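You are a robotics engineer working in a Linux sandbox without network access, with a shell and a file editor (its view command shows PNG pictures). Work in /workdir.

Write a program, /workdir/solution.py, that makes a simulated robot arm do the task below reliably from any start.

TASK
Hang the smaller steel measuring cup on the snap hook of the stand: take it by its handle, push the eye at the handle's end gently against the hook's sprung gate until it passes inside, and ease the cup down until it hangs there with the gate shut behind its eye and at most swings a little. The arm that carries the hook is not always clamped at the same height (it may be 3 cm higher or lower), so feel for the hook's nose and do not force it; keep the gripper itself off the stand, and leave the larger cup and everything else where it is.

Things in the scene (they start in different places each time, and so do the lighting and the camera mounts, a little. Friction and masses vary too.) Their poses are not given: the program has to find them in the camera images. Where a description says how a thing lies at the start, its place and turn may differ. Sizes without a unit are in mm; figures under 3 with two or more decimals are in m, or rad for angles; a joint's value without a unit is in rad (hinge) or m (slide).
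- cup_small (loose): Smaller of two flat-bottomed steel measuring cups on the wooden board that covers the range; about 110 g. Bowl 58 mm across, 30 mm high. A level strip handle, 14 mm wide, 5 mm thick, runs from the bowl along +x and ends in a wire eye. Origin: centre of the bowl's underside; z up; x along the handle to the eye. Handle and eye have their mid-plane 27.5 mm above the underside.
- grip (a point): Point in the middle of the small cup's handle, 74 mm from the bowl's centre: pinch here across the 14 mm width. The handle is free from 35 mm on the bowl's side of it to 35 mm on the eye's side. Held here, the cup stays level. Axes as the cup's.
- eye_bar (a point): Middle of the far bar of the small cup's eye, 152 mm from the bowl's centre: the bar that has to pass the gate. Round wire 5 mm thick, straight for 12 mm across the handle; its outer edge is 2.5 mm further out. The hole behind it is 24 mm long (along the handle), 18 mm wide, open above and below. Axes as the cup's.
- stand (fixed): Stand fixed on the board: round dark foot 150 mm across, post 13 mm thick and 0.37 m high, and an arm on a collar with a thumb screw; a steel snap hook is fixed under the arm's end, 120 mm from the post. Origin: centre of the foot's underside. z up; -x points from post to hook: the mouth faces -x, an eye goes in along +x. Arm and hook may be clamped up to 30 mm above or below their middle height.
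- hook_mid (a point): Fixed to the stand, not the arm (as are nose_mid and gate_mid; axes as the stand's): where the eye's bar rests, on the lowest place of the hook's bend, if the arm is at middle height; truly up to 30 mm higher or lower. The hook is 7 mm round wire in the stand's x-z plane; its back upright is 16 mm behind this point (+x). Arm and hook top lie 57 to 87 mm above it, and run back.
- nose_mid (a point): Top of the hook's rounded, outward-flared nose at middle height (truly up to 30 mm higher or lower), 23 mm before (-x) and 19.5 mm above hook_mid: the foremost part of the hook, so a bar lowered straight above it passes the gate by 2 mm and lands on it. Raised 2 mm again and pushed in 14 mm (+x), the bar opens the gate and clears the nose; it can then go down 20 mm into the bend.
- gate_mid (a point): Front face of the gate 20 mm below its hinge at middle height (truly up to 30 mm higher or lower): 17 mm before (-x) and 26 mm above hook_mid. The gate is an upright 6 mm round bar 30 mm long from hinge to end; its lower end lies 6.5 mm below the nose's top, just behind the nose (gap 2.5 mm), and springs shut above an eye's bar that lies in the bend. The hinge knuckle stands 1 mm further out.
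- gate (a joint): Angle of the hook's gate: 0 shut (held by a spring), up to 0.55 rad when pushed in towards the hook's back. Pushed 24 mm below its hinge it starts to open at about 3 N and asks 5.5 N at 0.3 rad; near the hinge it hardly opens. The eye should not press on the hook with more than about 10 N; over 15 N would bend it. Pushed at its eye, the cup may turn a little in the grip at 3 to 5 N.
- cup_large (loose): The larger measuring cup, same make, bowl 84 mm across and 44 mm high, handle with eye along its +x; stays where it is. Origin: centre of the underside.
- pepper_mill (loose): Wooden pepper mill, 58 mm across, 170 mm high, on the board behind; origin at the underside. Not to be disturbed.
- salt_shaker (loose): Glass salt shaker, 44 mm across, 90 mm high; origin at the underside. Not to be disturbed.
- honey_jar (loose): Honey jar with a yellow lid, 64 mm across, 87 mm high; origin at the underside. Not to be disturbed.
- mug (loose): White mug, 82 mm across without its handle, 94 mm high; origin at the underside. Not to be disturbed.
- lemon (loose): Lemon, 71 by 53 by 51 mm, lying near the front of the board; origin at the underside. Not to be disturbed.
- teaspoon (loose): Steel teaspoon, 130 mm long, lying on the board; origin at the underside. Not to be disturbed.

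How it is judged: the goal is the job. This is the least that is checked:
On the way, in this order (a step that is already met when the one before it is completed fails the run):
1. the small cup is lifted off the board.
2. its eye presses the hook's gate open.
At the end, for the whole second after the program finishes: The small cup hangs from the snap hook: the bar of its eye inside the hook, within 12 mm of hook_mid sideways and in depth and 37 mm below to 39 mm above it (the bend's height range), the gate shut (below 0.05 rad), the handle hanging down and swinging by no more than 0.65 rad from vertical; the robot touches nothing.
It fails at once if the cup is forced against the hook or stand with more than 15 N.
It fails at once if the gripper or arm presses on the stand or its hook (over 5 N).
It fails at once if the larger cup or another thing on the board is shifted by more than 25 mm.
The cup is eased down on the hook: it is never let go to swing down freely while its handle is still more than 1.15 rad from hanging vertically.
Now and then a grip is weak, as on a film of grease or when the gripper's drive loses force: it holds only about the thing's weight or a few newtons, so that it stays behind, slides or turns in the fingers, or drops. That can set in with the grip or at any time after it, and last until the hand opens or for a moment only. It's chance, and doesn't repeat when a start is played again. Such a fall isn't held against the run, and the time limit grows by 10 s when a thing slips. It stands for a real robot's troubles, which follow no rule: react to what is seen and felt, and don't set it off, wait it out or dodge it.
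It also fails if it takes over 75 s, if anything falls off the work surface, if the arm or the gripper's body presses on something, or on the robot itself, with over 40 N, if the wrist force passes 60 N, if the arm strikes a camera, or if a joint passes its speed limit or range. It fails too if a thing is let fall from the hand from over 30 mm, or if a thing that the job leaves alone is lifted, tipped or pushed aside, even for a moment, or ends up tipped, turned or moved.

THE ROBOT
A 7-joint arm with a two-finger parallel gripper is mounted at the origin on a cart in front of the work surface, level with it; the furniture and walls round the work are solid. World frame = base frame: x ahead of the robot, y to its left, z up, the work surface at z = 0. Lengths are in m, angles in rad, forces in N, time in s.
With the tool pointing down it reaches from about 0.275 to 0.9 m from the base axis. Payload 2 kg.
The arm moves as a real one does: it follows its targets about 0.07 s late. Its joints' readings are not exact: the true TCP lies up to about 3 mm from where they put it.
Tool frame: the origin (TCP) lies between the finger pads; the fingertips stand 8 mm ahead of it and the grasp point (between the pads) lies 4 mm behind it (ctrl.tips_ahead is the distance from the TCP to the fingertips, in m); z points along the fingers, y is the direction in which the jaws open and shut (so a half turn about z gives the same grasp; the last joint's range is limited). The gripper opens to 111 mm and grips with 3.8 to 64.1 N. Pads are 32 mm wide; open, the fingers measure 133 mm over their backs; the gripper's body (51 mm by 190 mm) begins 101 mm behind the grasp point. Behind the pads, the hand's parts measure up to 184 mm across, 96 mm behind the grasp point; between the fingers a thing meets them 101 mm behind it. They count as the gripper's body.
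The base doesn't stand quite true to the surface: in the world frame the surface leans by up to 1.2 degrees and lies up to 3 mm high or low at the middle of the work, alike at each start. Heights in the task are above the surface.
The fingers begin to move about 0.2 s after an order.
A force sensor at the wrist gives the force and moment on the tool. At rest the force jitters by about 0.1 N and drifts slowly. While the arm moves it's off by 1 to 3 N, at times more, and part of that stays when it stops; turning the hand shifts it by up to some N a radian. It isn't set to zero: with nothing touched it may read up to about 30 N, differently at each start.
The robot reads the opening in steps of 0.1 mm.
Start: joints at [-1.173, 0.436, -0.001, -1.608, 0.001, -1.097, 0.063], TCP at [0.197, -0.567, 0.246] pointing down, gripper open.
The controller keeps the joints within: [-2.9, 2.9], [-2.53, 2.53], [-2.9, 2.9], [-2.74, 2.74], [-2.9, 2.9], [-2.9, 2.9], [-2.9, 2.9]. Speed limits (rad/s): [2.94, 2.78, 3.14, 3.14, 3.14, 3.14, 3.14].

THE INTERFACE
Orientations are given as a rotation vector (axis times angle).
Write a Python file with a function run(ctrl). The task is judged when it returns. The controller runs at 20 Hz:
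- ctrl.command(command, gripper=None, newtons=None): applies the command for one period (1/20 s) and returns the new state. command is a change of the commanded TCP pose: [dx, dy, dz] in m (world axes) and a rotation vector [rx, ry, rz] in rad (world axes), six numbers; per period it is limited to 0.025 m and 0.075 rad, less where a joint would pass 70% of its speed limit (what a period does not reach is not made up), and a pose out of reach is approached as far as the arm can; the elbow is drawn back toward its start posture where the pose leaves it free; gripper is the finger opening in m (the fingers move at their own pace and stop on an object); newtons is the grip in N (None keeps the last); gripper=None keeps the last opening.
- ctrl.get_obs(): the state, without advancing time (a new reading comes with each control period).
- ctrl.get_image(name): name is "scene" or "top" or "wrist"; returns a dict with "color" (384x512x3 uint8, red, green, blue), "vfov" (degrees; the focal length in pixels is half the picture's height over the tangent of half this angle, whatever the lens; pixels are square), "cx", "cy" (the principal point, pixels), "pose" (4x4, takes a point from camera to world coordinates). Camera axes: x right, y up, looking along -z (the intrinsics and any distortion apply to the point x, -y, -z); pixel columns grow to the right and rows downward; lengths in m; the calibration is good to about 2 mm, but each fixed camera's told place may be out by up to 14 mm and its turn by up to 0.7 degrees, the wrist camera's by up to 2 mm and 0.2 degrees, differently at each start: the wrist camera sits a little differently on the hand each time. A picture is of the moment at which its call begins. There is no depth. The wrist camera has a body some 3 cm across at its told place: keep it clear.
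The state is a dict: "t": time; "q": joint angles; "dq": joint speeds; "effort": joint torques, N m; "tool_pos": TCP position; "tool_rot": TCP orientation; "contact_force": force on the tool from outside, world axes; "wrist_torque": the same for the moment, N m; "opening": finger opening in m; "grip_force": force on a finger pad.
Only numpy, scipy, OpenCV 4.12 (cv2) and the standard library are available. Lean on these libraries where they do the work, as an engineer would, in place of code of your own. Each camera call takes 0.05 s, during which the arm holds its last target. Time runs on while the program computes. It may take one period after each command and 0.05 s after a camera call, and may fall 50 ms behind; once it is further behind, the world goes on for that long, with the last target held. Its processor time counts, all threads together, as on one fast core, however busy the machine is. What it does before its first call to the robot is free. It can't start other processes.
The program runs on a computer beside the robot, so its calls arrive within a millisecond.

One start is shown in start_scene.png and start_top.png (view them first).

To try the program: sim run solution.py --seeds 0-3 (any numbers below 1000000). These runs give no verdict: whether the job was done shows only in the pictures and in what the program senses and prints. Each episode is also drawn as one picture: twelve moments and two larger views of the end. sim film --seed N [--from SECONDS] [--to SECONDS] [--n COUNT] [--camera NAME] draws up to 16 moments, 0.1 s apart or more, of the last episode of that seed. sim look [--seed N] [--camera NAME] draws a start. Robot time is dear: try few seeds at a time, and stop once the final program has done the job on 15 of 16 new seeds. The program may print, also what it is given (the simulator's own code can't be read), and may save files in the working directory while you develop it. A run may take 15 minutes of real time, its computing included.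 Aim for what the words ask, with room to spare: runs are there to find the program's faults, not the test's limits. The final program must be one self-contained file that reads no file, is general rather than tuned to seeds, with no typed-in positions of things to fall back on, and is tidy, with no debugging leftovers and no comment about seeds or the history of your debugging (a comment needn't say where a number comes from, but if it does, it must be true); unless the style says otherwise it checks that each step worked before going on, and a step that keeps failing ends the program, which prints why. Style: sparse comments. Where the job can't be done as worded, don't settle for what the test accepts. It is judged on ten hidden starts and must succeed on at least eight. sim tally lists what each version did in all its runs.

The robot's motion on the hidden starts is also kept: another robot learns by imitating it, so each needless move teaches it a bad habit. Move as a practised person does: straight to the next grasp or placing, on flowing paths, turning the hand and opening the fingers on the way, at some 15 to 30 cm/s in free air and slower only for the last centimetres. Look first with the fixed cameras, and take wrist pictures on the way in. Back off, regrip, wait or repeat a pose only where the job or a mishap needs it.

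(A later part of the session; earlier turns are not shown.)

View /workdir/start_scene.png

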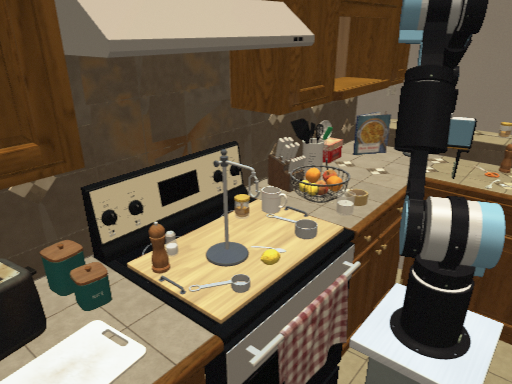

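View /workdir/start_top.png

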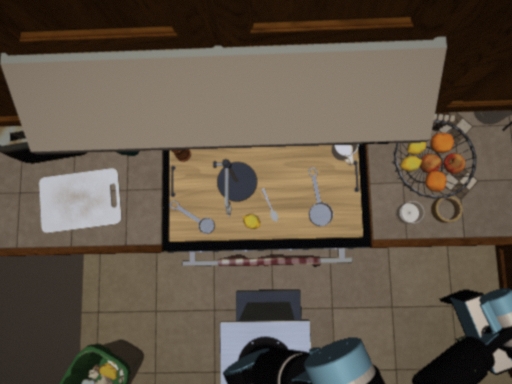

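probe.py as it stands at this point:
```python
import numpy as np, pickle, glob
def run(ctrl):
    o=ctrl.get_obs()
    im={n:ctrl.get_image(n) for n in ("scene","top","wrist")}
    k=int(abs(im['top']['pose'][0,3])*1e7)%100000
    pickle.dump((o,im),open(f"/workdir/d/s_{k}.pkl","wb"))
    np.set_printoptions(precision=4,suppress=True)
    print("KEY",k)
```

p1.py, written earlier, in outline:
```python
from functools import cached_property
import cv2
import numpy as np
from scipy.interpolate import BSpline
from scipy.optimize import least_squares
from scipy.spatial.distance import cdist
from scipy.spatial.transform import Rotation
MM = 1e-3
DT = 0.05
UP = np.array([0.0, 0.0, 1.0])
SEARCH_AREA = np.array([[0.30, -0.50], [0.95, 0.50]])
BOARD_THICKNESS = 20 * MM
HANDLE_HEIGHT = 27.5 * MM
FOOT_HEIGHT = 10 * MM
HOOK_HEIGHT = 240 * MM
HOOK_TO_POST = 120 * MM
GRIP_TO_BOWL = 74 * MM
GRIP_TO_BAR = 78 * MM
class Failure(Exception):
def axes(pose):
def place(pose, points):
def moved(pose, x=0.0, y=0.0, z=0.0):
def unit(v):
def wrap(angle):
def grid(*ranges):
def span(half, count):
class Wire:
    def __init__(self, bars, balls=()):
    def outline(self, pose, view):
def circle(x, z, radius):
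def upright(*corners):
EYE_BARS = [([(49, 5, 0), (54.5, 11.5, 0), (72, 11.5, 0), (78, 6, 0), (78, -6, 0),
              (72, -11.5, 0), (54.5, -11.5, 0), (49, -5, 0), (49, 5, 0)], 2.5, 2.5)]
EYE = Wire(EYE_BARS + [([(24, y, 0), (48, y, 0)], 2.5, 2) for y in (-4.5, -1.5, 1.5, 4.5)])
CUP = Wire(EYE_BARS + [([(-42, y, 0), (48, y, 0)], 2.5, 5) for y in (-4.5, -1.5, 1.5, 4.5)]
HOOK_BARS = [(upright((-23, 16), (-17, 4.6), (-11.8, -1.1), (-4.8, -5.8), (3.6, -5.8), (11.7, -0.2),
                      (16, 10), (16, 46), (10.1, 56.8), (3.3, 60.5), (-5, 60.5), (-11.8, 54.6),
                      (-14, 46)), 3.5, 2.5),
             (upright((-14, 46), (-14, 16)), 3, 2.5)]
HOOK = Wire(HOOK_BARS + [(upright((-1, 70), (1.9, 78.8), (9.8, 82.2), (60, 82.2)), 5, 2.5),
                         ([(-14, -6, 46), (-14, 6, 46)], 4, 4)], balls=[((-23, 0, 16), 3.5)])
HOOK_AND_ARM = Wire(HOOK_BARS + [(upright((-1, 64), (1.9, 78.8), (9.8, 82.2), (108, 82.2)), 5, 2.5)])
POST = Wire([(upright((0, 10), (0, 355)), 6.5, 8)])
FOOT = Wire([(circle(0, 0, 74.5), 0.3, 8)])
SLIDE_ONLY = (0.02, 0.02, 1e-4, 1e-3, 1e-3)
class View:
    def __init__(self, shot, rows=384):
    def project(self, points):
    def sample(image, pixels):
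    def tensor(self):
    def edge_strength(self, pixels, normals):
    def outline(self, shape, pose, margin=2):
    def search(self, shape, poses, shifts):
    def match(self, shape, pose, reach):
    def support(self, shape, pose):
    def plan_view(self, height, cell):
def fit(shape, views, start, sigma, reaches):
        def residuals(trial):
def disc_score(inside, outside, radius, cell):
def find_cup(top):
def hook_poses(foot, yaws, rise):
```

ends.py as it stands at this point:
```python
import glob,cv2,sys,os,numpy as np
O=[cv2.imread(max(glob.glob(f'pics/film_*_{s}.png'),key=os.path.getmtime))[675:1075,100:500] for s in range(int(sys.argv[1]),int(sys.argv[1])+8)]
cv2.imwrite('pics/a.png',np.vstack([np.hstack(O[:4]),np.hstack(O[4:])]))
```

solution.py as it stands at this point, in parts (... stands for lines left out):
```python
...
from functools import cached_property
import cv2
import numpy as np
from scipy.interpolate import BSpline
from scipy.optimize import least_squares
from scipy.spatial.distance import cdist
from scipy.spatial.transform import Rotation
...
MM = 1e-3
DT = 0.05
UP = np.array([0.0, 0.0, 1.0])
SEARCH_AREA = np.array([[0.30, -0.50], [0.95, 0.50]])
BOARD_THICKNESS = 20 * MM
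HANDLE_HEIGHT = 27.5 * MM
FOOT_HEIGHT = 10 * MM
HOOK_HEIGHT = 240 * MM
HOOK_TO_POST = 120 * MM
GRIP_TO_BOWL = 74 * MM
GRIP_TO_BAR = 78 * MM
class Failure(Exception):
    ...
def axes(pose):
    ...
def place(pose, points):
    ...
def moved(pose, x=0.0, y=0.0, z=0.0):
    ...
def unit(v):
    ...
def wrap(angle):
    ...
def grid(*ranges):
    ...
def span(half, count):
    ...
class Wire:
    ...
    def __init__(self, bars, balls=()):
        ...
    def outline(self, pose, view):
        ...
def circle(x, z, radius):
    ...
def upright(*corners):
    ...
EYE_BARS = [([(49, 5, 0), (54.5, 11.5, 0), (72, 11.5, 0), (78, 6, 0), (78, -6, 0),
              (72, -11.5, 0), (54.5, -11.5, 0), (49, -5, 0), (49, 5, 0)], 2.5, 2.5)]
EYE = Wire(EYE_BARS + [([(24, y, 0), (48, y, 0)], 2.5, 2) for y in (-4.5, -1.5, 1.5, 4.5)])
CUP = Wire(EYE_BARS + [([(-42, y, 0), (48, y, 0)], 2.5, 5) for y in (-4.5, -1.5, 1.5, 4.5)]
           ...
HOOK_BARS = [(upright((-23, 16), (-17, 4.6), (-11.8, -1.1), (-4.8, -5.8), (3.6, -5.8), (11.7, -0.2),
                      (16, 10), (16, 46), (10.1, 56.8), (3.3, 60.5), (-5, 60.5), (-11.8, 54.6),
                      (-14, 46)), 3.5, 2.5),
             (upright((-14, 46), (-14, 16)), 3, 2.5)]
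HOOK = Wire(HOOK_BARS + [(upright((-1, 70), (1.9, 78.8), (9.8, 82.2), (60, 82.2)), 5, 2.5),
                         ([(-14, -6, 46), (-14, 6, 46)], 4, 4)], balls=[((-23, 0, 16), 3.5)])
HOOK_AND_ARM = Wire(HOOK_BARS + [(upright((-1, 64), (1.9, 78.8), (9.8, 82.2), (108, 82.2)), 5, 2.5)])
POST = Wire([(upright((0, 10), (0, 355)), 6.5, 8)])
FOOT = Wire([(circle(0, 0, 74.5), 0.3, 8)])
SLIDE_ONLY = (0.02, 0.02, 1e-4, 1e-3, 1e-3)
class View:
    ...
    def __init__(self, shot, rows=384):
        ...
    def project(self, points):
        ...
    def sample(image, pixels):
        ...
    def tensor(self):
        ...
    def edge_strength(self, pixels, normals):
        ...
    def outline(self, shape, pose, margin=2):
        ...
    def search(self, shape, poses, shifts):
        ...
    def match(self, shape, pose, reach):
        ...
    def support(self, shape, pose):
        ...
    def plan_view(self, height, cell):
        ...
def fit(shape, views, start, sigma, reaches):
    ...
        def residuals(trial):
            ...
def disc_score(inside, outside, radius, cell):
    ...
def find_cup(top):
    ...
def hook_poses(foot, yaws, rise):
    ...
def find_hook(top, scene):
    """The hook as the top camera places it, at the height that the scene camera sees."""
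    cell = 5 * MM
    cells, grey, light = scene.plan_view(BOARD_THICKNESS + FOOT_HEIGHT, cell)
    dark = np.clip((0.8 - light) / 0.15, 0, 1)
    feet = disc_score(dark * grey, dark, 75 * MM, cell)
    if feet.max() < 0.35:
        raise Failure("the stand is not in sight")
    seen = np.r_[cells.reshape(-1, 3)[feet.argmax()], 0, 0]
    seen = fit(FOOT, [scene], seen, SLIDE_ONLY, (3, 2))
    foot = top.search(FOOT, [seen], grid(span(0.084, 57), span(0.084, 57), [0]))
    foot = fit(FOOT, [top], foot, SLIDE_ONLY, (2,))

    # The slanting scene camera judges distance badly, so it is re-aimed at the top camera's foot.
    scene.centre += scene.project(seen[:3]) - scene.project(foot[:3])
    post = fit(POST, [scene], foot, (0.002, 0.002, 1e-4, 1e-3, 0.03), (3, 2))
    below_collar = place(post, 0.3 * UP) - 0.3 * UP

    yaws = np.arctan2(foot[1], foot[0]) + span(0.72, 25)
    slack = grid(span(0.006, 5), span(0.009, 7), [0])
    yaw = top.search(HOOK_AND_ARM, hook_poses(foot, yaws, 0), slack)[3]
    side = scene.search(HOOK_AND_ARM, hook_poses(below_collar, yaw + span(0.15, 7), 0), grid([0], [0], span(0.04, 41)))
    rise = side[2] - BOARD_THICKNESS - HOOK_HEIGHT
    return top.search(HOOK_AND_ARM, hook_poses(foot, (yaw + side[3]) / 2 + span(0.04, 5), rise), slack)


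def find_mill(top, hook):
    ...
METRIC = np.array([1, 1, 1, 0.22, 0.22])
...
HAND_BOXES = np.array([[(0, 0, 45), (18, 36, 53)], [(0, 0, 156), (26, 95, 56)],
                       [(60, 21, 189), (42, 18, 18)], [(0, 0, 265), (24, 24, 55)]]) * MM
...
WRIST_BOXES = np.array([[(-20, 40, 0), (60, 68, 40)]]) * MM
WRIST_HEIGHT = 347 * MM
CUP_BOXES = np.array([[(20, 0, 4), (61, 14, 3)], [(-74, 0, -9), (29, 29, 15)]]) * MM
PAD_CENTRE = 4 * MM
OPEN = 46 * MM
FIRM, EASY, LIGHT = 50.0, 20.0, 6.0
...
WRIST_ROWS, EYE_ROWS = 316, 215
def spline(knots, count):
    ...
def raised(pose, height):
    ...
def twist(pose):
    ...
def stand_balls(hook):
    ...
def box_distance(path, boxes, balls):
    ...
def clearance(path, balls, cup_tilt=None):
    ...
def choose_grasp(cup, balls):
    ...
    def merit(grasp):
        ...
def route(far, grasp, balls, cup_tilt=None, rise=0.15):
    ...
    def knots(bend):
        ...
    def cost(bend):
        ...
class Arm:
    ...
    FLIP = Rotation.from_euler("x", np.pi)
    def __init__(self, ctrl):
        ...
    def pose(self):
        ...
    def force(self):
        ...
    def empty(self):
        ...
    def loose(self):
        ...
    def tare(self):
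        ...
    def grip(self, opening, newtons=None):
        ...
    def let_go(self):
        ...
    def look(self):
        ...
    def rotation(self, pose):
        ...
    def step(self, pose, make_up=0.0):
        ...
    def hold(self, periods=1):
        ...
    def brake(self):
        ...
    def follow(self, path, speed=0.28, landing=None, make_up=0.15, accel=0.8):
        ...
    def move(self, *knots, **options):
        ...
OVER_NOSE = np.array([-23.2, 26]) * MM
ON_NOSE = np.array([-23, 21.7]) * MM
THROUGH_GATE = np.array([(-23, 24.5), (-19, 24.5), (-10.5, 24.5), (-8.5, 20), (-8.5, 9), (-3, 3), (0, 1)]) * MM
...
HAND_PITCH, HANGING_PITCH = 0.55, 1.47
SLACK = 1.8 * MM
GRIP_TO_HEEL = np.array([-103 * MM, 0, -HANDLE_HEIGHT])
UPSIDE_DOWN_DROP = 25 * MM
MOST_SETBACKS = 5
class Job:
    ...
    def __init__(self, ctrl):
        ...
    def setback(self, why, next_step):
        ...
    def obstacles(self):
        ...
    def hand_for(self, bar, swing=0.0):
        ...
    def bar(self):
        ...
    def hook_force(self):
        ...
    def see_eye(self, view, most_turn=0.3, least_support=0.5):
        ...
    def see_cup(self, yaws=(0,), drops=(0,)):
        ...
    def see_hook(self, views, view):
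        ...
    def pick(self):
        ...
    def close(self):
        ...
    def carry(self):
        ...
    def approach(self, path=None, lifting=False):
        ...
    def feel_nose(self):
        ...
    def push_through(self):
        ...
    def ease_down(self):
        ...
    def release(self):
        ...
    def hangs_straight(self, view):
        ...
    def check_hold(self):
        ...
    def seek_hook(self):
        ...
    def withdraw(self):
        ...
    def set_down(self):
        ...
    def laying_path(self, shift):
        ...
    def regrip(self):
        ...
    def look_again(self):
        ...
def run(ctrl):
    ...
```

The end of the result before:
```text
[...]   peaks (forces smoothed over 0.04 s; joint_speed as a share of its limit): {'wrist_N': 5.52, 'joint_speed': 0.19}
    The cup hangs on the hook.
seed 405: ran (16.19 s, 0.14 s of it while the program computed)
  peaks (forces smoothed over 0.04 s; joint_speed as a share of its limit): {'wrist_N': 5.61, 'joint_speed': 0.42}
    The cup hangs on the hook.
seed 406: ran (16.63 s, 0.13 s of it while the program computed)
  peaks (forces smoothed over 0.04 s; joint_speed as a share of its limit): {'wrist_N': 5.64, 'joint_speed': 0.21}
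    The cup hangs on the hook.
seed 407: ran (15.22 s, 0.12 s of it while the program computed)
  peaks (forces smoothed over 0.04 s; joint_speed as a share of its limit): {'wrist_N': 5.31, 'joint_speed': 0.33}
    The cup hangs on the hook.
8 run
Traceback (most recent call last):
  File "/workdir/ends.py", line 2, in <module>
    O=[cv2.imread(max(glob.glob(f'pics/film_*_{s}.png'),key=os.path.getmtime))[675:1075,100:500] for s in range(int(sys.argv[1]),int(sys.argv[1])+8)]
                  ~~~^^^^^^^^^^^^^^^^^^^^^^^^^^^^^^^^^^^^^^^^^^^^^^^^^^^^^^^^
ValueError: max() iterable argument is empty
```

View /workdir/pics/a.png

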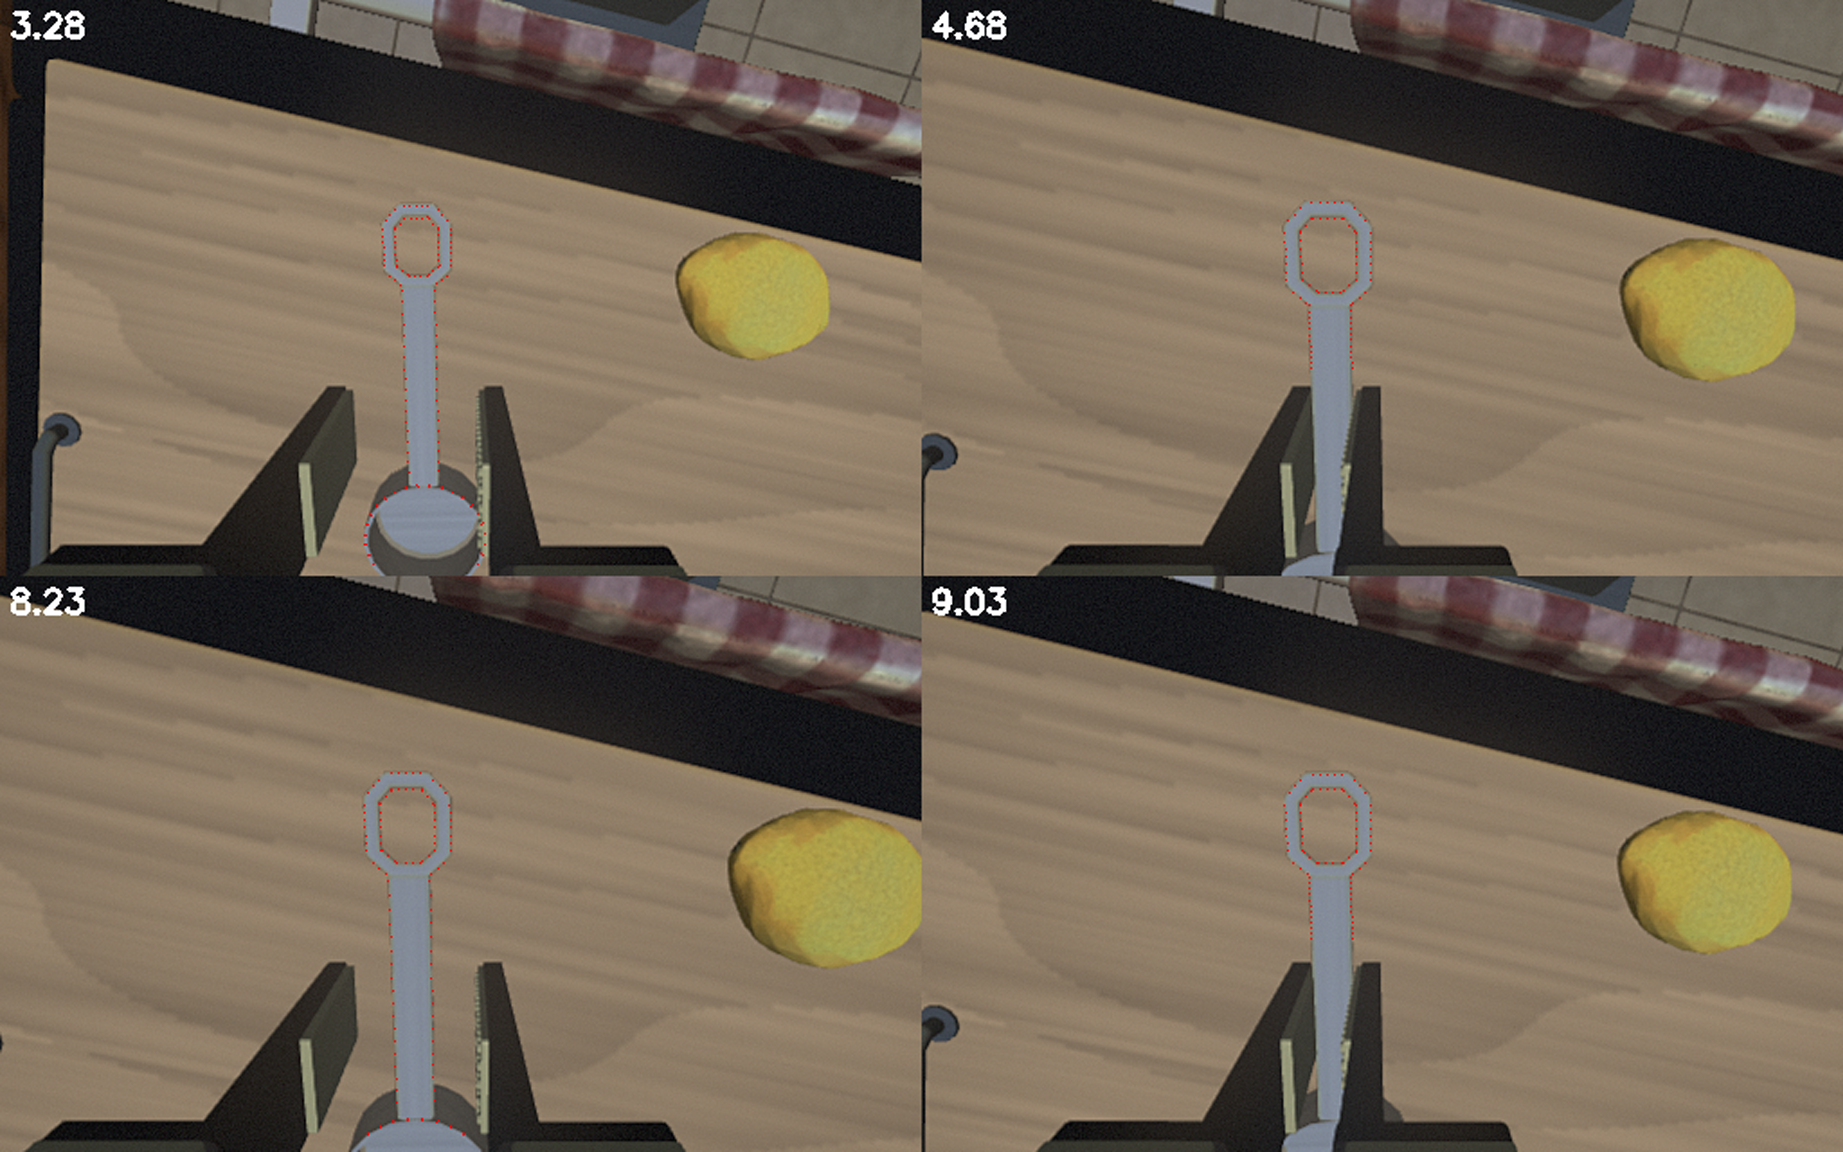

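```bash
cd /workdir; sim run probe.py --seeds 402 | grep -E "^seed|KEY" | paste - - | awk '{gsub(":","",$2); print "mv d/s_"$NF".pkl d/start"$2".pkl"}' | sh; python3 - <<'E'
from p1 import *
import pickle
o,im=pickle.load(open('d/start402.pkl','rb'));sc=View(im['scene']);c,g,l=sc.plan_view(.03,.005)
m=cv2.resize(np.uint8(np.clip(np.hstack([g,l/1.3]),0,1)*255),(1024,333))
cv2.imwrite('pics/a.png',cv2.resize(np.vstack([np.hstack([im[k]['color'][...,::-1] for k in('scene','top')]),np.dstack([m]*3)]),None,fx=1.6,fy=1.6))
E
```

View /workdir/pics/a.png

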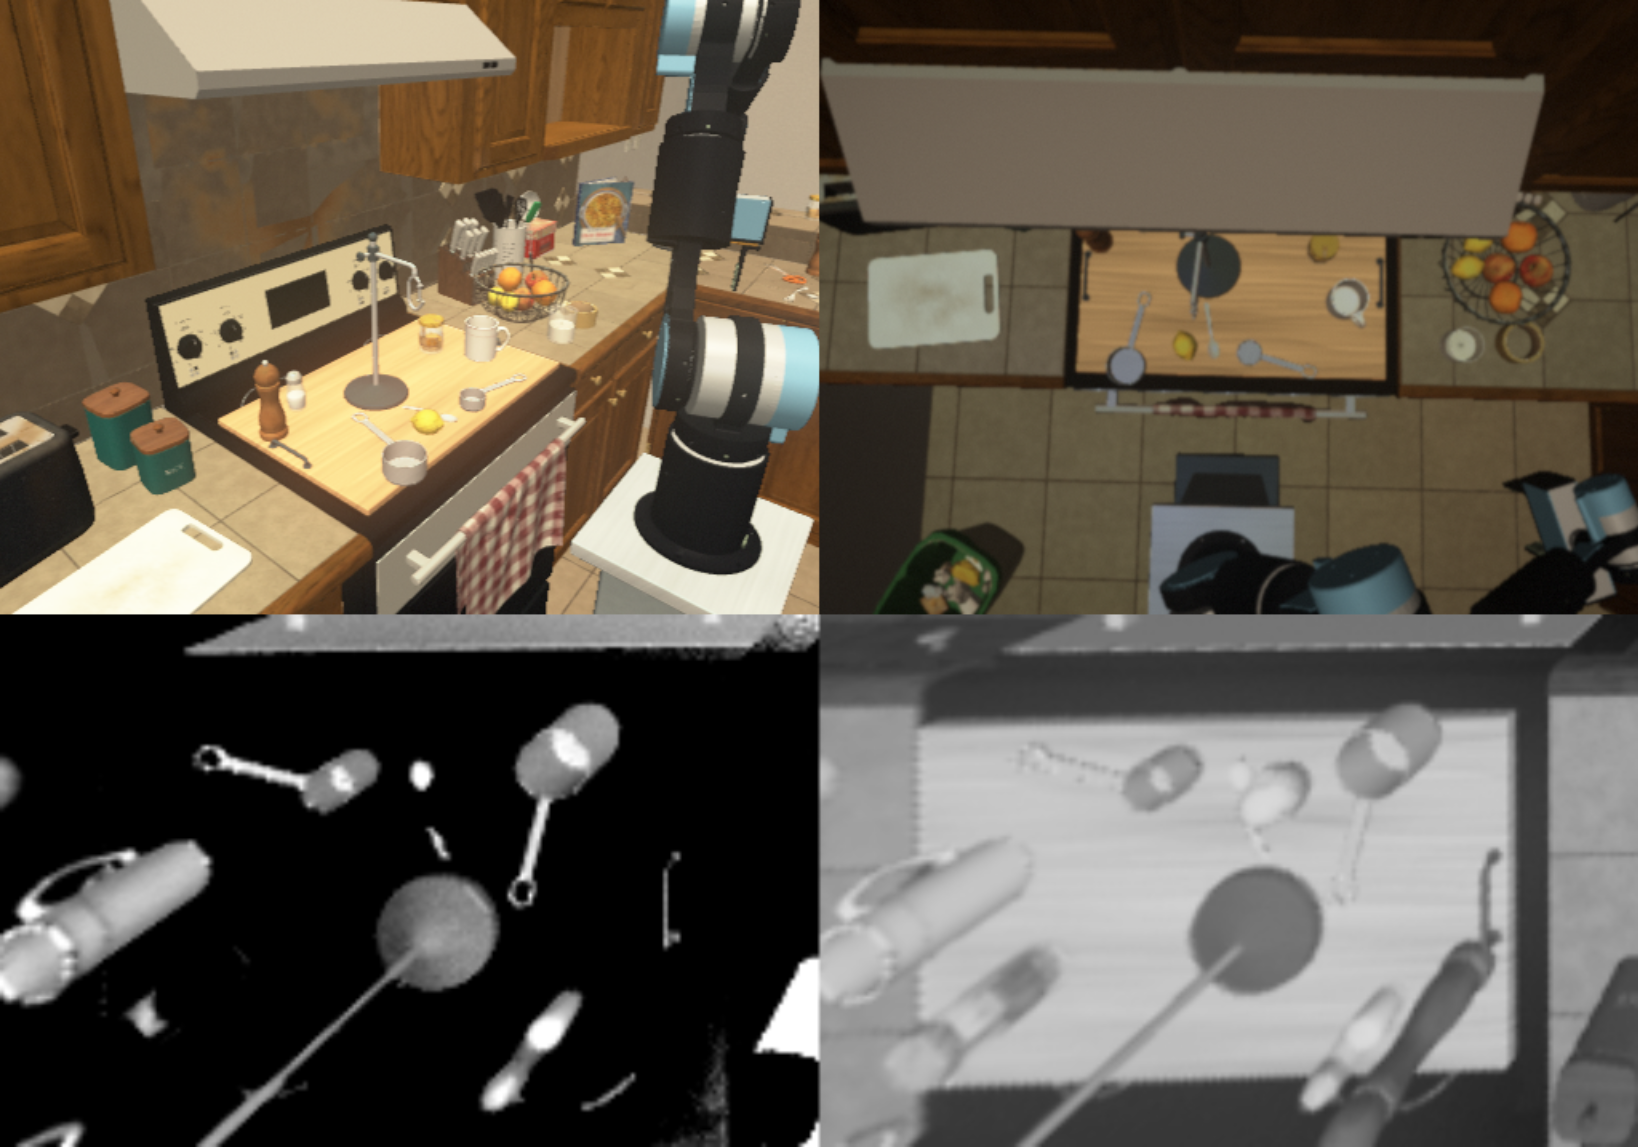

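```bash
cd /workdir; sed -i 's/np.clip((0.8 - light) \/ 0.15, 0, 1)/np.clip((0.86 - light) \/ 0.2, 0, 1)/; s/disc_score(dark \* grey, dark/disc_score(dark * (0.75 + 0.25 * grey), dark/' p1.py; python3 - <<'E'
import pickle,glob
src=open('p1.py').read().replace("    if feet.max() < 0.35","    K['f']=feet\n    if feet.max() < 0.35");K={};exec(src)
import solution as old
R=[]
for f in glob.glob('d/start*.pkl')+glob.glob('d/run???.pkl'):
    L=pickle.load(open(f,'rb'));t,s=(L[1]['top'],L[1]['scene']) if 'start' in f else (L['ims'][0][2],L['ims'][1][2])
    h=find_hook(View(t),View(s));F=K['f'].copy();b=F.max();i,j=np.unravel_index(F.argmax(),F.shape);F[max(i-16,0):i+17,max(j-16,0):j+17]=-1
    try: d=abs(h-old.find_hook(old.View(t),old.View(s)))[:3].max()
    except old.Failure: d=0;print(f,h,b)
    R.append((b,F.max(),d))
R=np.array(R);print(len(R),R.min(0),R.max(0))
E
cat p1.py p2.py p3.py > solution.py; sim run solution.py --seeds 402 | grep -vE "picture|printed"
```

```text
d/start402.pkl [ 0.55546578  0.07578817  0.27394384 -0.09340025  0.        ] 0.68804973
58 [0.63881314 0.24449667 0.        ] [0.95790893 0.59812331 0.00399809]
seed 402: ran (14.93 s, 0.13 s of it while the program computed)
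  peaks (forces smoothed over 0.04 s; joint_speed as a share of its limit): {'wrist_N': 5.22, 'joint_speed': 0.3}
    The cup hangs on the hook.
1 run
```

```bash
cd /workdir; python3 - <<'E'
import pickle,glob
from p1 import *
np.set_printoptions(precision=2,suppress=True)
D=[]
for f in glob.glob('d/start*.pkl')+glob.glob('d/run???.pkl'):
    L=pickle.load(open(f,'rb'));D.append(View(L[1]['scene'] if 'start' in f else L['ims'][1][2]).plan_view(.03,.005))
for a,w,thr in [(.25,1,.86),(.25,1.5,.86),(.25,1.5,.8),(.4,1.5,.86),(.25,2,.86)]:
    R=[]
    for c,g,l in D:
        d=np.clip((thr-l)/.2,0,1);F=disc_score(d*(1-a+a*g),w*d,.075,.005);b=F.max();i,j=np.unravel_index(F.argmax(),F.shape);F[max(i-16,0):i+17,max(j-16,0):j+17]=-1;R.append((b-F.max(),b,F.max(),*c.reshape(-1,3)[F.argmax()][:2]))
    R=np.array(sorted(R));print(a,w,thr,'minbest',R[:,1].min().round(2),*R[:4])
E
```

```text
0.25 1 0.86 minbest 0.64 [0.14 0.64 0.5  0.52 0.23] [0.21 0.74 0.53 0.55 0.19] [ 0.22  0.79  0.57  0.53 -0.25] [0.23 0.66 0.43 0.54 0.22]
0.25 1.5 0.86 minbest 0.49 [0.04 0.5  0.47 0.76 0.08] [0.06 0.49 0.43 0.54 0.22] [0.09 0.62 0.53 0.55 0.19] [0.14 0.6  0.45 0.54 0.26]
0.25 1.5 0.8 minbest 0.55 [0.08 0.55 0.46 0.51 0.23] [0.17 0.55 0.38 0.54 0.22] [0.24 0.68 0.44 0.54 0.25] [ 0.24  0.59  0.35  0.54 -0.32]
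0.4 1.5 0.86 minbest 0.49 [0.04 0.49 0.46 0.76 0.08] [0.09 0.61 0.53 0.55 0.19] [0.09 0.49 0.39 0.54 0.22] [0.16 0.58 0.42 0.54 0.26]
0.25 2 0.86 minbest 0.36 [0.02 0.47 0.45 0.54 0.26] [ 0.02  0.48  0.45  0.95 -0.33] [ 0.04  0.53  0.49  0.74 -0.1 ] [0.08 0.56 0.48 0.55 0.23]
```

```bash
cd /workdir; python3 - <<'E'
import pickle,glob
from p1 import *
np.set_printoptions(precision=2,suppress=True)
D=[]
for f in glob.glob('d/start*.pkl')+glob.glob('d/run???.pkl'):
    L=pickle.load(open(f,'rb'));D.append(View(L[1]['scene'] if 'start' in f else L['ims'][1][2]).plan_view(.03,.005))
for a,w,thr in [(.25,1,.8),(.25,.7,.8),(.15,.7,.8),(.15,.7,.75),(.15,1,.75)]:
    R=[]
    for c,g,l in D:
        d=np.clip((thr-l)/.2,0,1);F=disc_score(d*(1-a+a*g),w*d,.075,.005);b=F.max();i,j=np.unravel_index(F.argmax(),F.shape);F[max(i-16,0):i+17,max(j-16,0):j+17]=-1;R.append((b-F.max(),b,F.max(),*c.reshape(-1,3)[F.argmax()][:2]))
    R=np.array(sorted(R));print(a,w,thr,'minbest',R[:,1].min().round(2),*R[:3])
E
```

```text
0.25 1 0.8 minbest 0.69 [0.23 0.69 0.46 0.51 0.23] [0.25 0.7  0.45 0.82 0.5 ] [ 0.27  0.86  0.59  0.95 -0.24]
0.25 0.7 0.8 minbest 0.77 [ 0.19  0.89  0.71  0.95 -0.24] [ 0.22  0.85  0.63  0.95 -0.12] [ 0.23  0.84  0.62  0.95 -0.03]
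0.15 0.7 0.8 minbest 0.79 [ 0.18  0.9   0.71  0.95 -0.24] [ 0.22  0.85  0.63  0.95 -0.12] [ 0.22  0.85  0.62  0.95 -0.03]
0.15 0.7 0.75 minbest 0.71 [0.07 0.71 0.64 0.8  0.5 ] [ 0.1   0.83  0.73  0.95 -0.24] [ 0.15  0.74  0.59  0.95 -0.32]
0.15 1 0.75 minbest 0.68 [0.15 0.68 0.53 0.8  0.5 ] [ 0.19  0.81  0.63  0.95 -0.24] [ 0.23  0.73  0.49  0.95 -0.32]
```

```bash
cd /workdir; sed -i 's/(0.86 - light)/(0.8 - light)/' p1.py; cat p1.py p2.py p3.py > solution.py; md5sum solution.py; sim run solution.py --seeds 500-507 | grep -vE "picture|printed"; python3 ends.py 500
```

View /workdir/pics/a.png

```text
fcfc5bdbe619d1e80aff2a933d22cc18  solution.py
seed 500: ran (16.93 s, 0.13 s of it while the program computed)
  peaks (forces smoothed over 0.04 s; joint_speed as a share of its limit): {'wrist_N': 5.6, 'joint_speed': 0.32}
    The cup hangs on the hook.
seed 501: ran (15.37 s, 0.12 s of it while the program computed)
  peaks (forces smoothed over 0.04 s; joint_speed as a share of its limit): {'wrist_N': 5.37, 'joint_speed': 0.32}
    The cup hangs on the hook.
seed 502: ran (15.05 s, 0.15 s of it while the program computed)
  peaks (forces smoothed over 0.04 s; joint_speed as a share of its limit): {'wrist_N': 5.33, 'joint_speed': 0.21}
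    The cup hangs on the hook.
seed 503: ran (16.7 s, 0.15 s of it while the program computed)
  peaks (forces smoothed over 0.04 s; joint_speed as a share of its limit): {'wrist_N': 5.63, 'joint_speed': 0.26}
    The cup hangs on the hook.
seed 504: ran (16.93 s, 0.13 s of it while the program computed)
  peaks (forces smoothed over 0.04 s; joint_speed as a share of its limit): {'wrist_N': 5.45, 'joint_speed': 0.44}
    The cup hangs on the hook.
seed 505: ran (16.73 s, 0.13 s of it while the program computed)
  peaks (forces smoothed over 0.04 s; joint_speed as a share of its limit): {'wrist_N': 5.31, 'joint_speed': 0.6}
    The cup hangs on the hook.
seed 506: ran (14.74 s, 0.14 s of it while the program computed)
  peaks (forces smoothed over 0.04 s; joint_speed as a share of its limit): {'wrist_N': 5.76, 'joint_speed': 0.3}
    The cup hangs on the hook.
seed 507: ran (14.64 s, 0.14 s of it while the program computed)
  peaks (forces smoothed over 0.04 s; joint_speed as a share of its limit): {'wrist_N': 5.87, 'joint_speed': 0.24}
    The cup hangs on the hook.
8 run
```

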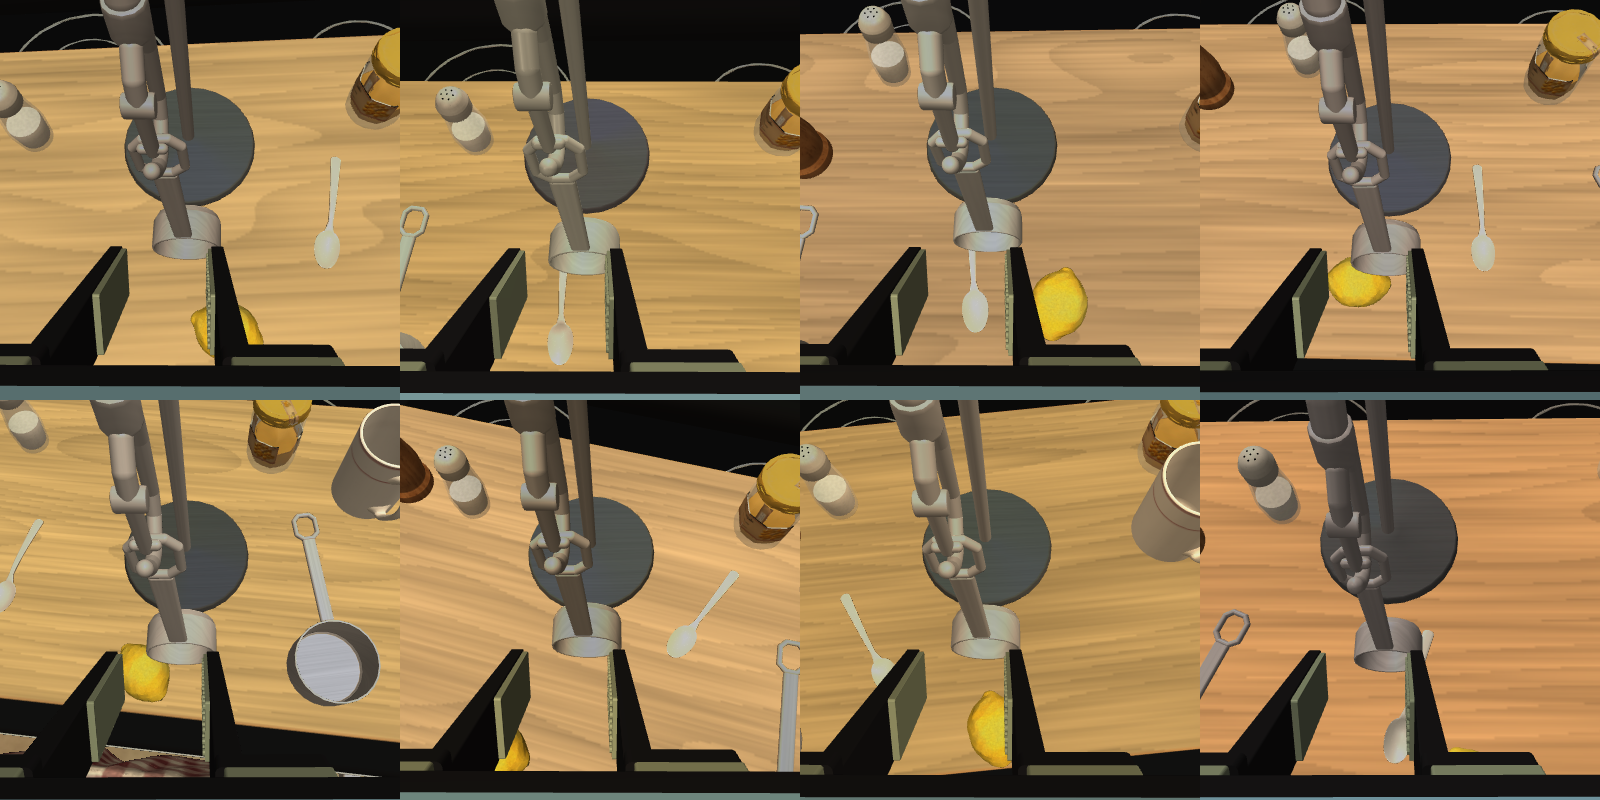

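```bash
cd /workdir; sim run solution.py --seeds 508-515 | grep -vE "picture|printed"; python3 ends.py 508; md5sum solution.py; sim tally | tail -8; grep -nE "#|open\(|pickle|seed" solution.py; cp $(ls -t pics/film_*_505.png | head -1) pics/b.png
```

View /workdir/pics/a.png

View /workdir/pics/b.png

```text
seed 508: ran (16.2 s, 0.15 s of it while the program computed)
  peaks (forces smoothed over 0.04 s; joint_speed as a share of its limit): {'wrist_N': 5.72, 'joint_speed': 0.19}
    The cup hangs on the hook.
seed 509: ran (15.57 s, 0.12 s of it while the program computed)
  peaks (forces smoothed over 0.04 s; joint_speed as a share of its limit): {'wrist_N': 5.66, 'joint_speed': 0.28}
    The cup hangs on the hook.
seed 510: ran (15.09 s, 0.14 s of it while the program computed)
  peaks (forces smoothed over 0.04 s; joint_speed as a share of its limit): {'wrist_N': 5.88, 'joint_speed': 0.19}
    The cup hangs on the hook.
seed 511: ran (1.6 s, 0.15 s of it while the program computed)
  peaks (forces smoothed over 0.04 s; joint_speed as a share of its limit): {'wrist_N': 0.03, 'joint_speed': 0.0}
    Stopped: the hand cannot get at the cup without touching the stand.
seed 512: ran (15.73 s, 0.13 s of it while the program computed)
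  peaks (forces smoothed over 0.04 s; joint_speed as a share of its limit): {'wrist_N': 5.43, 'joint_speed': 0.23}
    The cup hangs on the hook.
seed 513: ran (17.75 s, 0.15 s of it while the program computed)
  peaks (forces smoothed over 0.04 s; joint_speed as a share of its limit): {'wrist_N': 5.36, 'joint_speed': 0.27}
    The cup hangs on the hook.
seed 514: ran (16.31 s, 0.16 s of it while the program computed)
  peaks (forces smoothed over 0.04 s; joint_speed as a share of its limit): {'wrist_N': 6.15, 'joint_speed': 0.39}
    5.4 s: the grip gave way
    The cup hangs on the hook.
seed 515: ran (15.62 s, 0.12 s of it while the program computed)
  peaks (forces smoothed over 0.04 s; joint_speed as a share of its limit): {'wrist_N': 5.27, 'joint_speed': 0.37}
    6.5 s: the grip gave way
    The cup hangs on the hook.
8 run
fcfc5bdbe619d1e80aff2a933d22cc18  solution.py
version 16, dev.py: 8 runs, on seeds 200-207; peak wrist force 6 N, highest fall 0 mm, largest shift of a thing to be left alone 3 mm
version 17, dev.py: 2 runs, on seeds 16,200; peak wrist force 6 N, highest fall 0 mm, largest shift of a thing to be left alone 3 mm
version 18, solution.py: 8 runs, on seeds 300-307; peak wrist force 6 N, highest fall 0 mm, largest shift of a thing to be left alone 3 mm
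version 19, dev.py: 1 runs, on seeds 302; peak wrist force 3 N, highest fall 0 mm, largest shift of a thing to be left alone 1 mm
version 20, dev.py: 2 runs, on seeds 16,302; peak wrist force 6 N, highest fall 0 mm, largest shift of a thing to be left alone 2 mm
version 21, solution.py: 8 runs, on seeds 400-407; peak wrist force 6 N, highest fall 0 mm, largest shift of a thing to be left alone 3 mm
version 22, solution.py: 1 runs, on seeds 402; peak wrist force 5 N, highest fall 0 mm, largest shift of a thing to be left alone 0 mm
version 23, solution.py as it stands: 16 runs, on seeds 500-515; peak wrist force 6 N, highest fall 0 mm, largest shift of a thing to be left alone 3 mm
34:# Geometry
99:# The cup's origin is its grip point, the hook's the bar's resting place, the foot's its top.
116:# Vision
264:    # The slanting scene camera judges distance badly, so it is re-aimed at the top camera's foot.
289:# Motion
292:# Boxes (centre, half size) about the TCP: fingers, body, camera, neck.
295:# The wrist's housing turns with the arm, not with the hand.
302:# Picture rows above the gripper's body, and above the fingertips.
499:# The job
501:# Places (x, z) of the eye's bar in the hook's plane.
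505:# The hand pitches only this far; the handle pivots between the pads for the rest of the way.
525:        self.held = None  # the cup's pose in the hand's frame
604:                    # The handle lies on the board, so only the fingertips can have it.
731:    # Recovery
802:        # Never lower than the fingertips' reach to the board allows.
Traceback (most recent call last):
  File "/workdir/ends.py", line 2, in <module>
    O=[cv2.imread(max(glob.glob(f'pics/film_*_{s}.png'),key=os.path.getmtime))[675:1075,100:500] for s in range(int(sys.argv[1]),int(sys.argv[1])+8)]
                  ~~~^^^^^^^^^^^^^^^^^^^^^^^^^^^^^^^^^^^^^^^^^^^^^^^^^^^^^^^^
ValueError: max() iterable argument is empty
```

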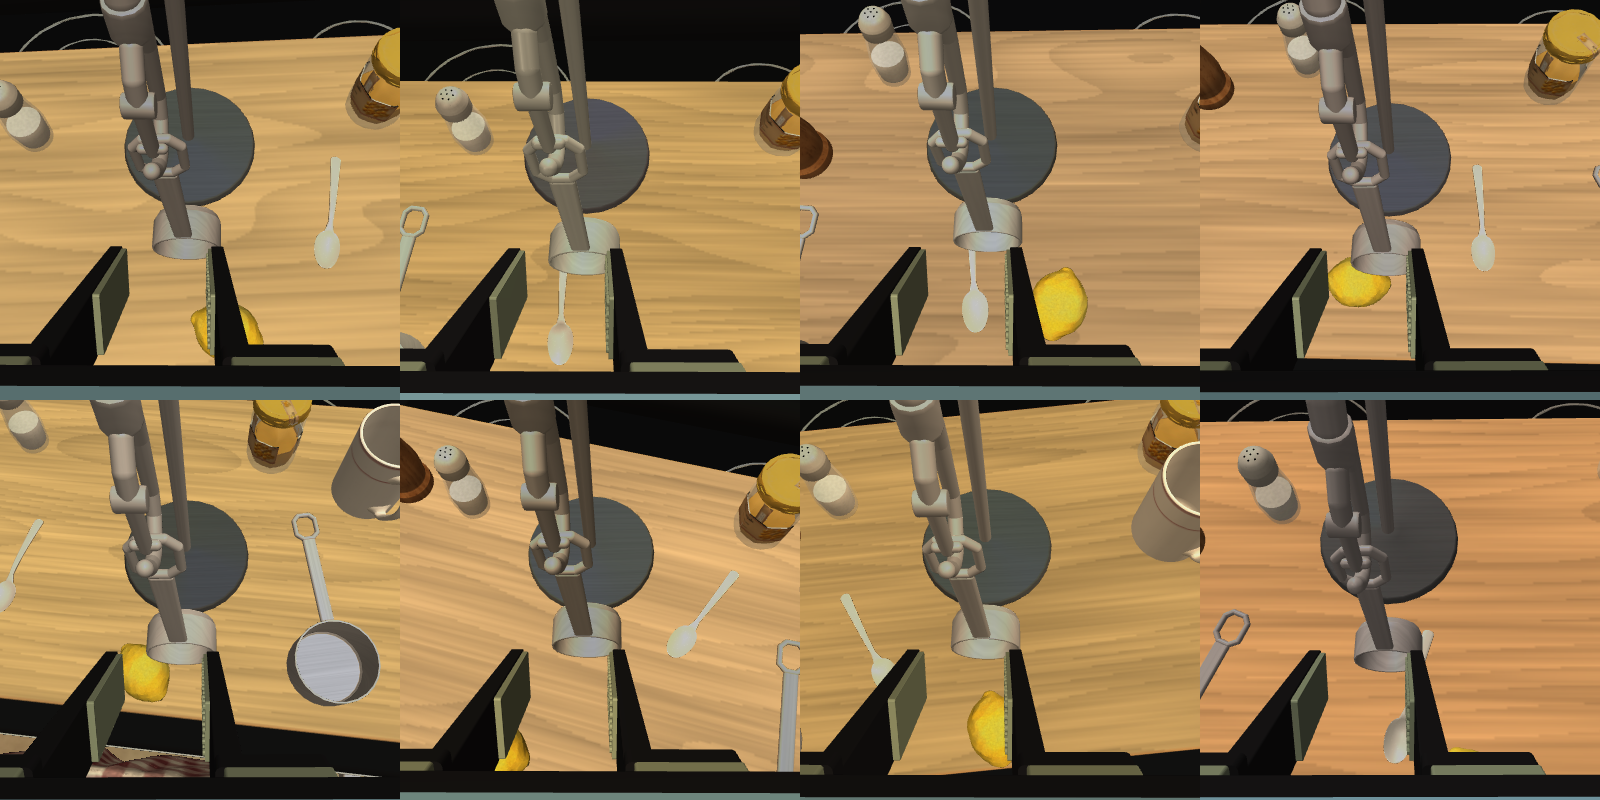

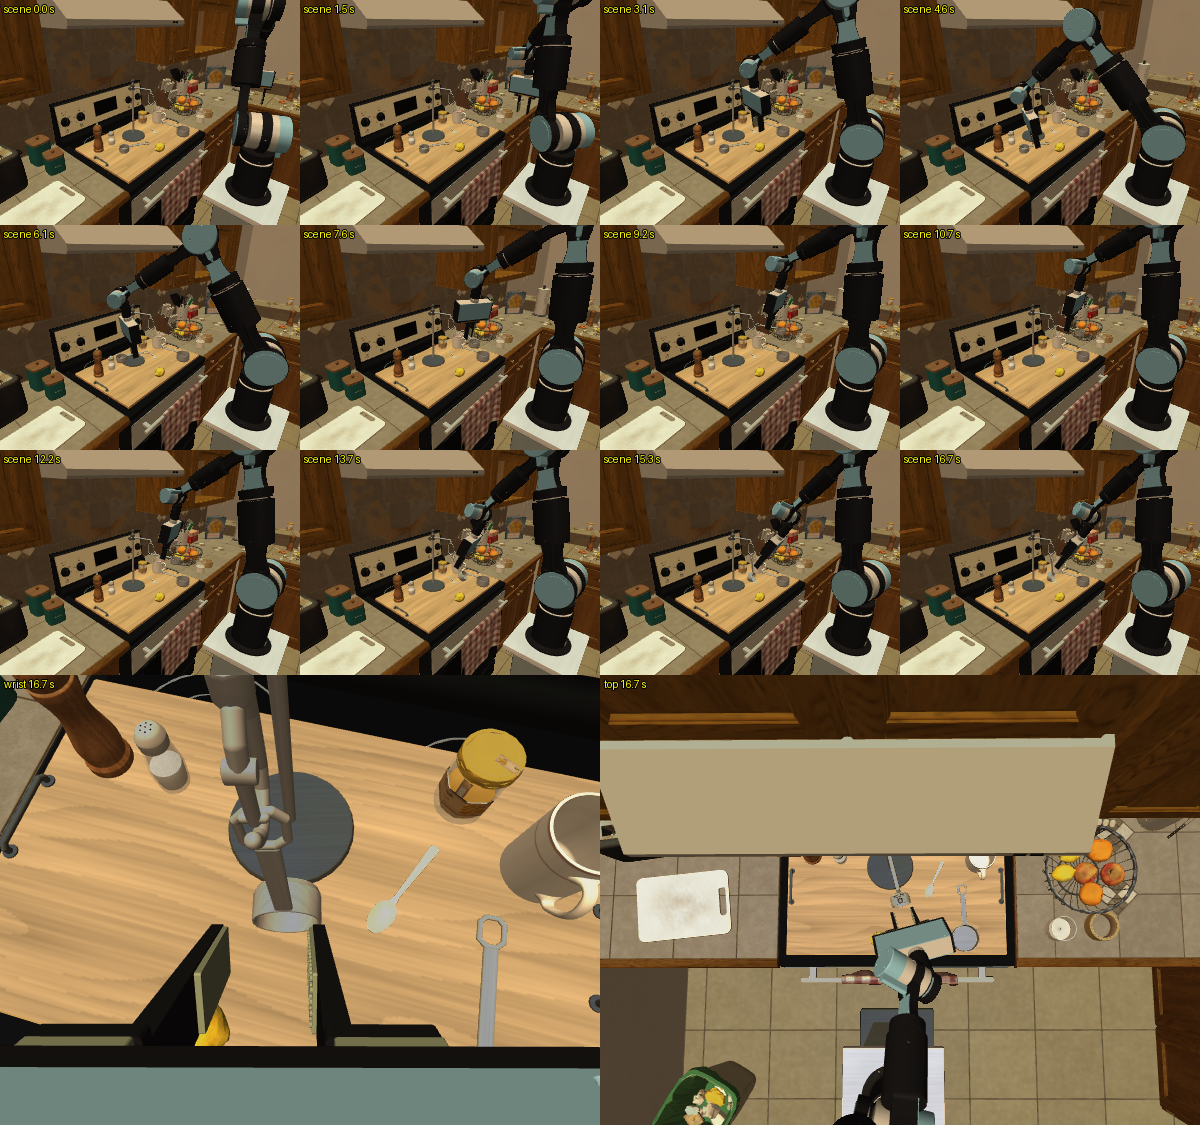

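```bash
cd /workdir; sim tally | head -16 | cut -c1-220; P=$(sim look --seed 511 --camera top | grep -o '/workdir[^ ]*png' | head -1); python3 - $P <<'E'
import glob,cv2,sys,os,numpy as np
O=[cv2.imread(max(glob.glob(f'pics/film_*_{s}.png'),key=os.path.getmtime))[675:1075,100:500] for s in (508,509,510,512,513,514,515)]
a=cv2.imread(sys.argv[1]);h,w=a.shape[:2];O.append(cv2.resize(a[int(.22*h):int(.8*h),int(.3*w):int(.74*w)],(400,400)))
cv2.imwrite('pics/a.png',np.vstack([np.hstack(O[:4]),np.hstack(O[4:])]))
E
```

View /workdir/pics/a.png

```text
versions 1-11: 61 runs
version 12, dev.py: 1 runs, on seeds 9; peak wrist force 6 N, highest fall 0 mm, largest shift of a thing to be left alone 0 mm
version 13, dev.py: 1 runs, on seeds 12; peak wrist force 5 N, highest fall 22 mm, largest shift of a thing to be left alone 3 mm
version 14, dev.py: 1 runs, on seeds 12; peak wrist force 5 N, highest fall 21 mm, largest shift of a thing to be left alone 3 mm
version 15, dev.py: 8 runs, on seeds 100-107; peak wrist force 7 N, highest fall 0 mm, largest shift of a thing to be left alone 3 mm
version 16, dev.py: 8 runs, on seeds 200-207; peak wrist force 6 N, highest fall 0 mm, largest shift of a thing to be left alone 3 mm
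version 17, dev.py: 2 runs, on seeds 16,200; peak wrist force 6 N, highest fall 0 mm, largest shift of a thing to be left alone 3 mm
version 18, solution.py: 8 runs, on seeds 300-307; peak wrist force 6 N, highest fall 0 mm, largest shift of a thing to be left alone 3 mm
version 19, dev.py: 1 runs, on seeds 302; peak wrist force 3 N, highest fall 0 mm, largest shift of a thing to be left alone 1 mm
version 20, dev.py: 2 runs, on seeds 16,302; peak wrist force 6 N, highest fall 0 mm, largest shift of a thing to be left alone 2 mm
version 21, solution.py: 8 runs, on seeds 400-407; peak wrist force 6 N, highest fall 0 mm, largest shift of a thing to be left alone 3 mm
version 22, solution.py: 1 runs, on seeds 402; peak wrist force 5 N, highest fall 0 mm, largest shift of a thing to be left alone 0 mm
version 23, solution.py as it stands: 16 runs, on seeds 500-515; peak wrist force 6 N, highest fall 0 mm, largest shift of a thing to be left alone 3 mm
```

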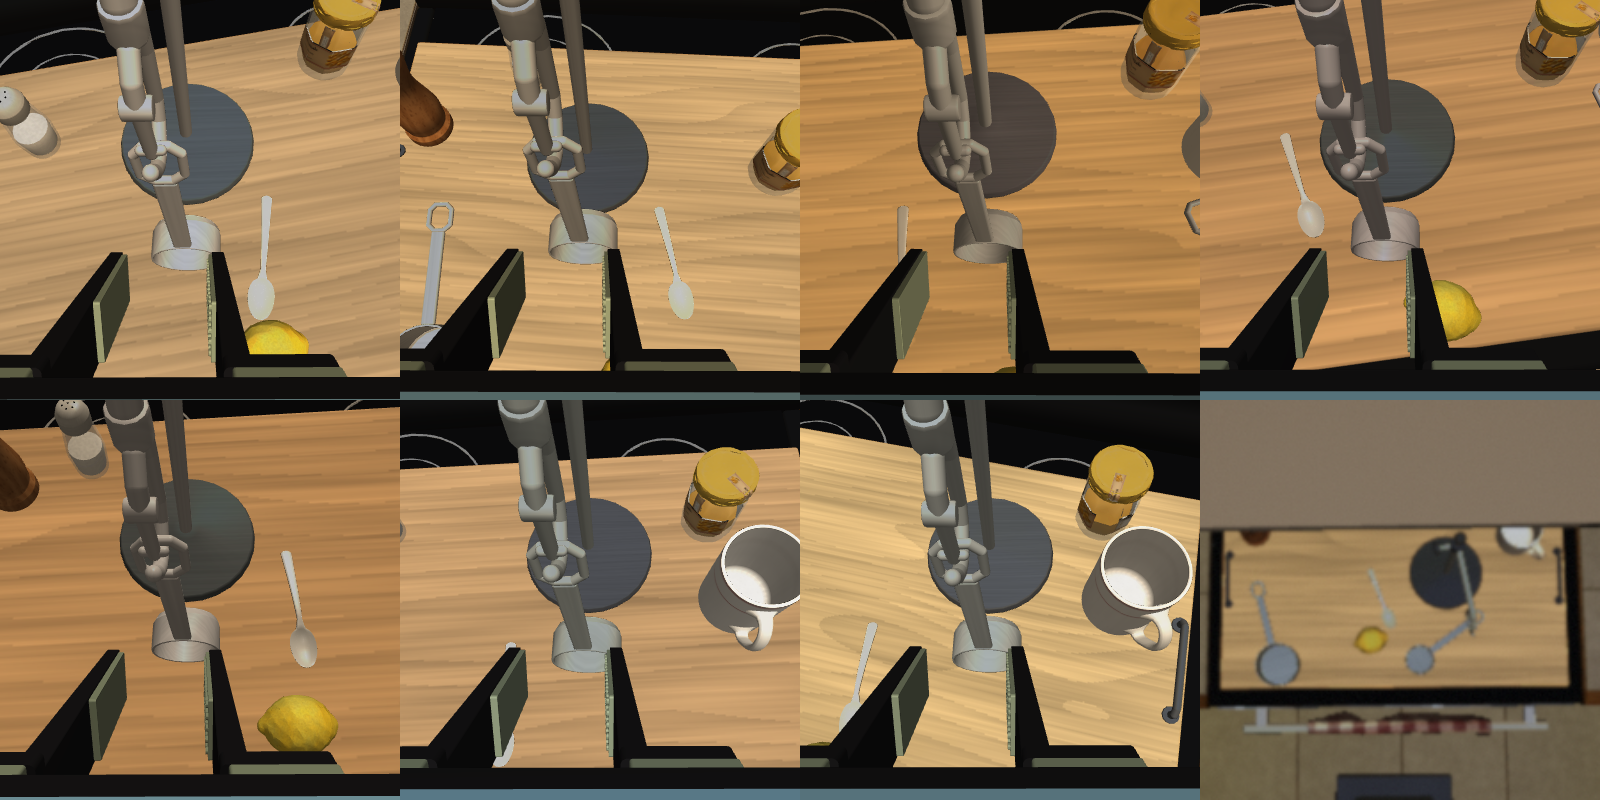

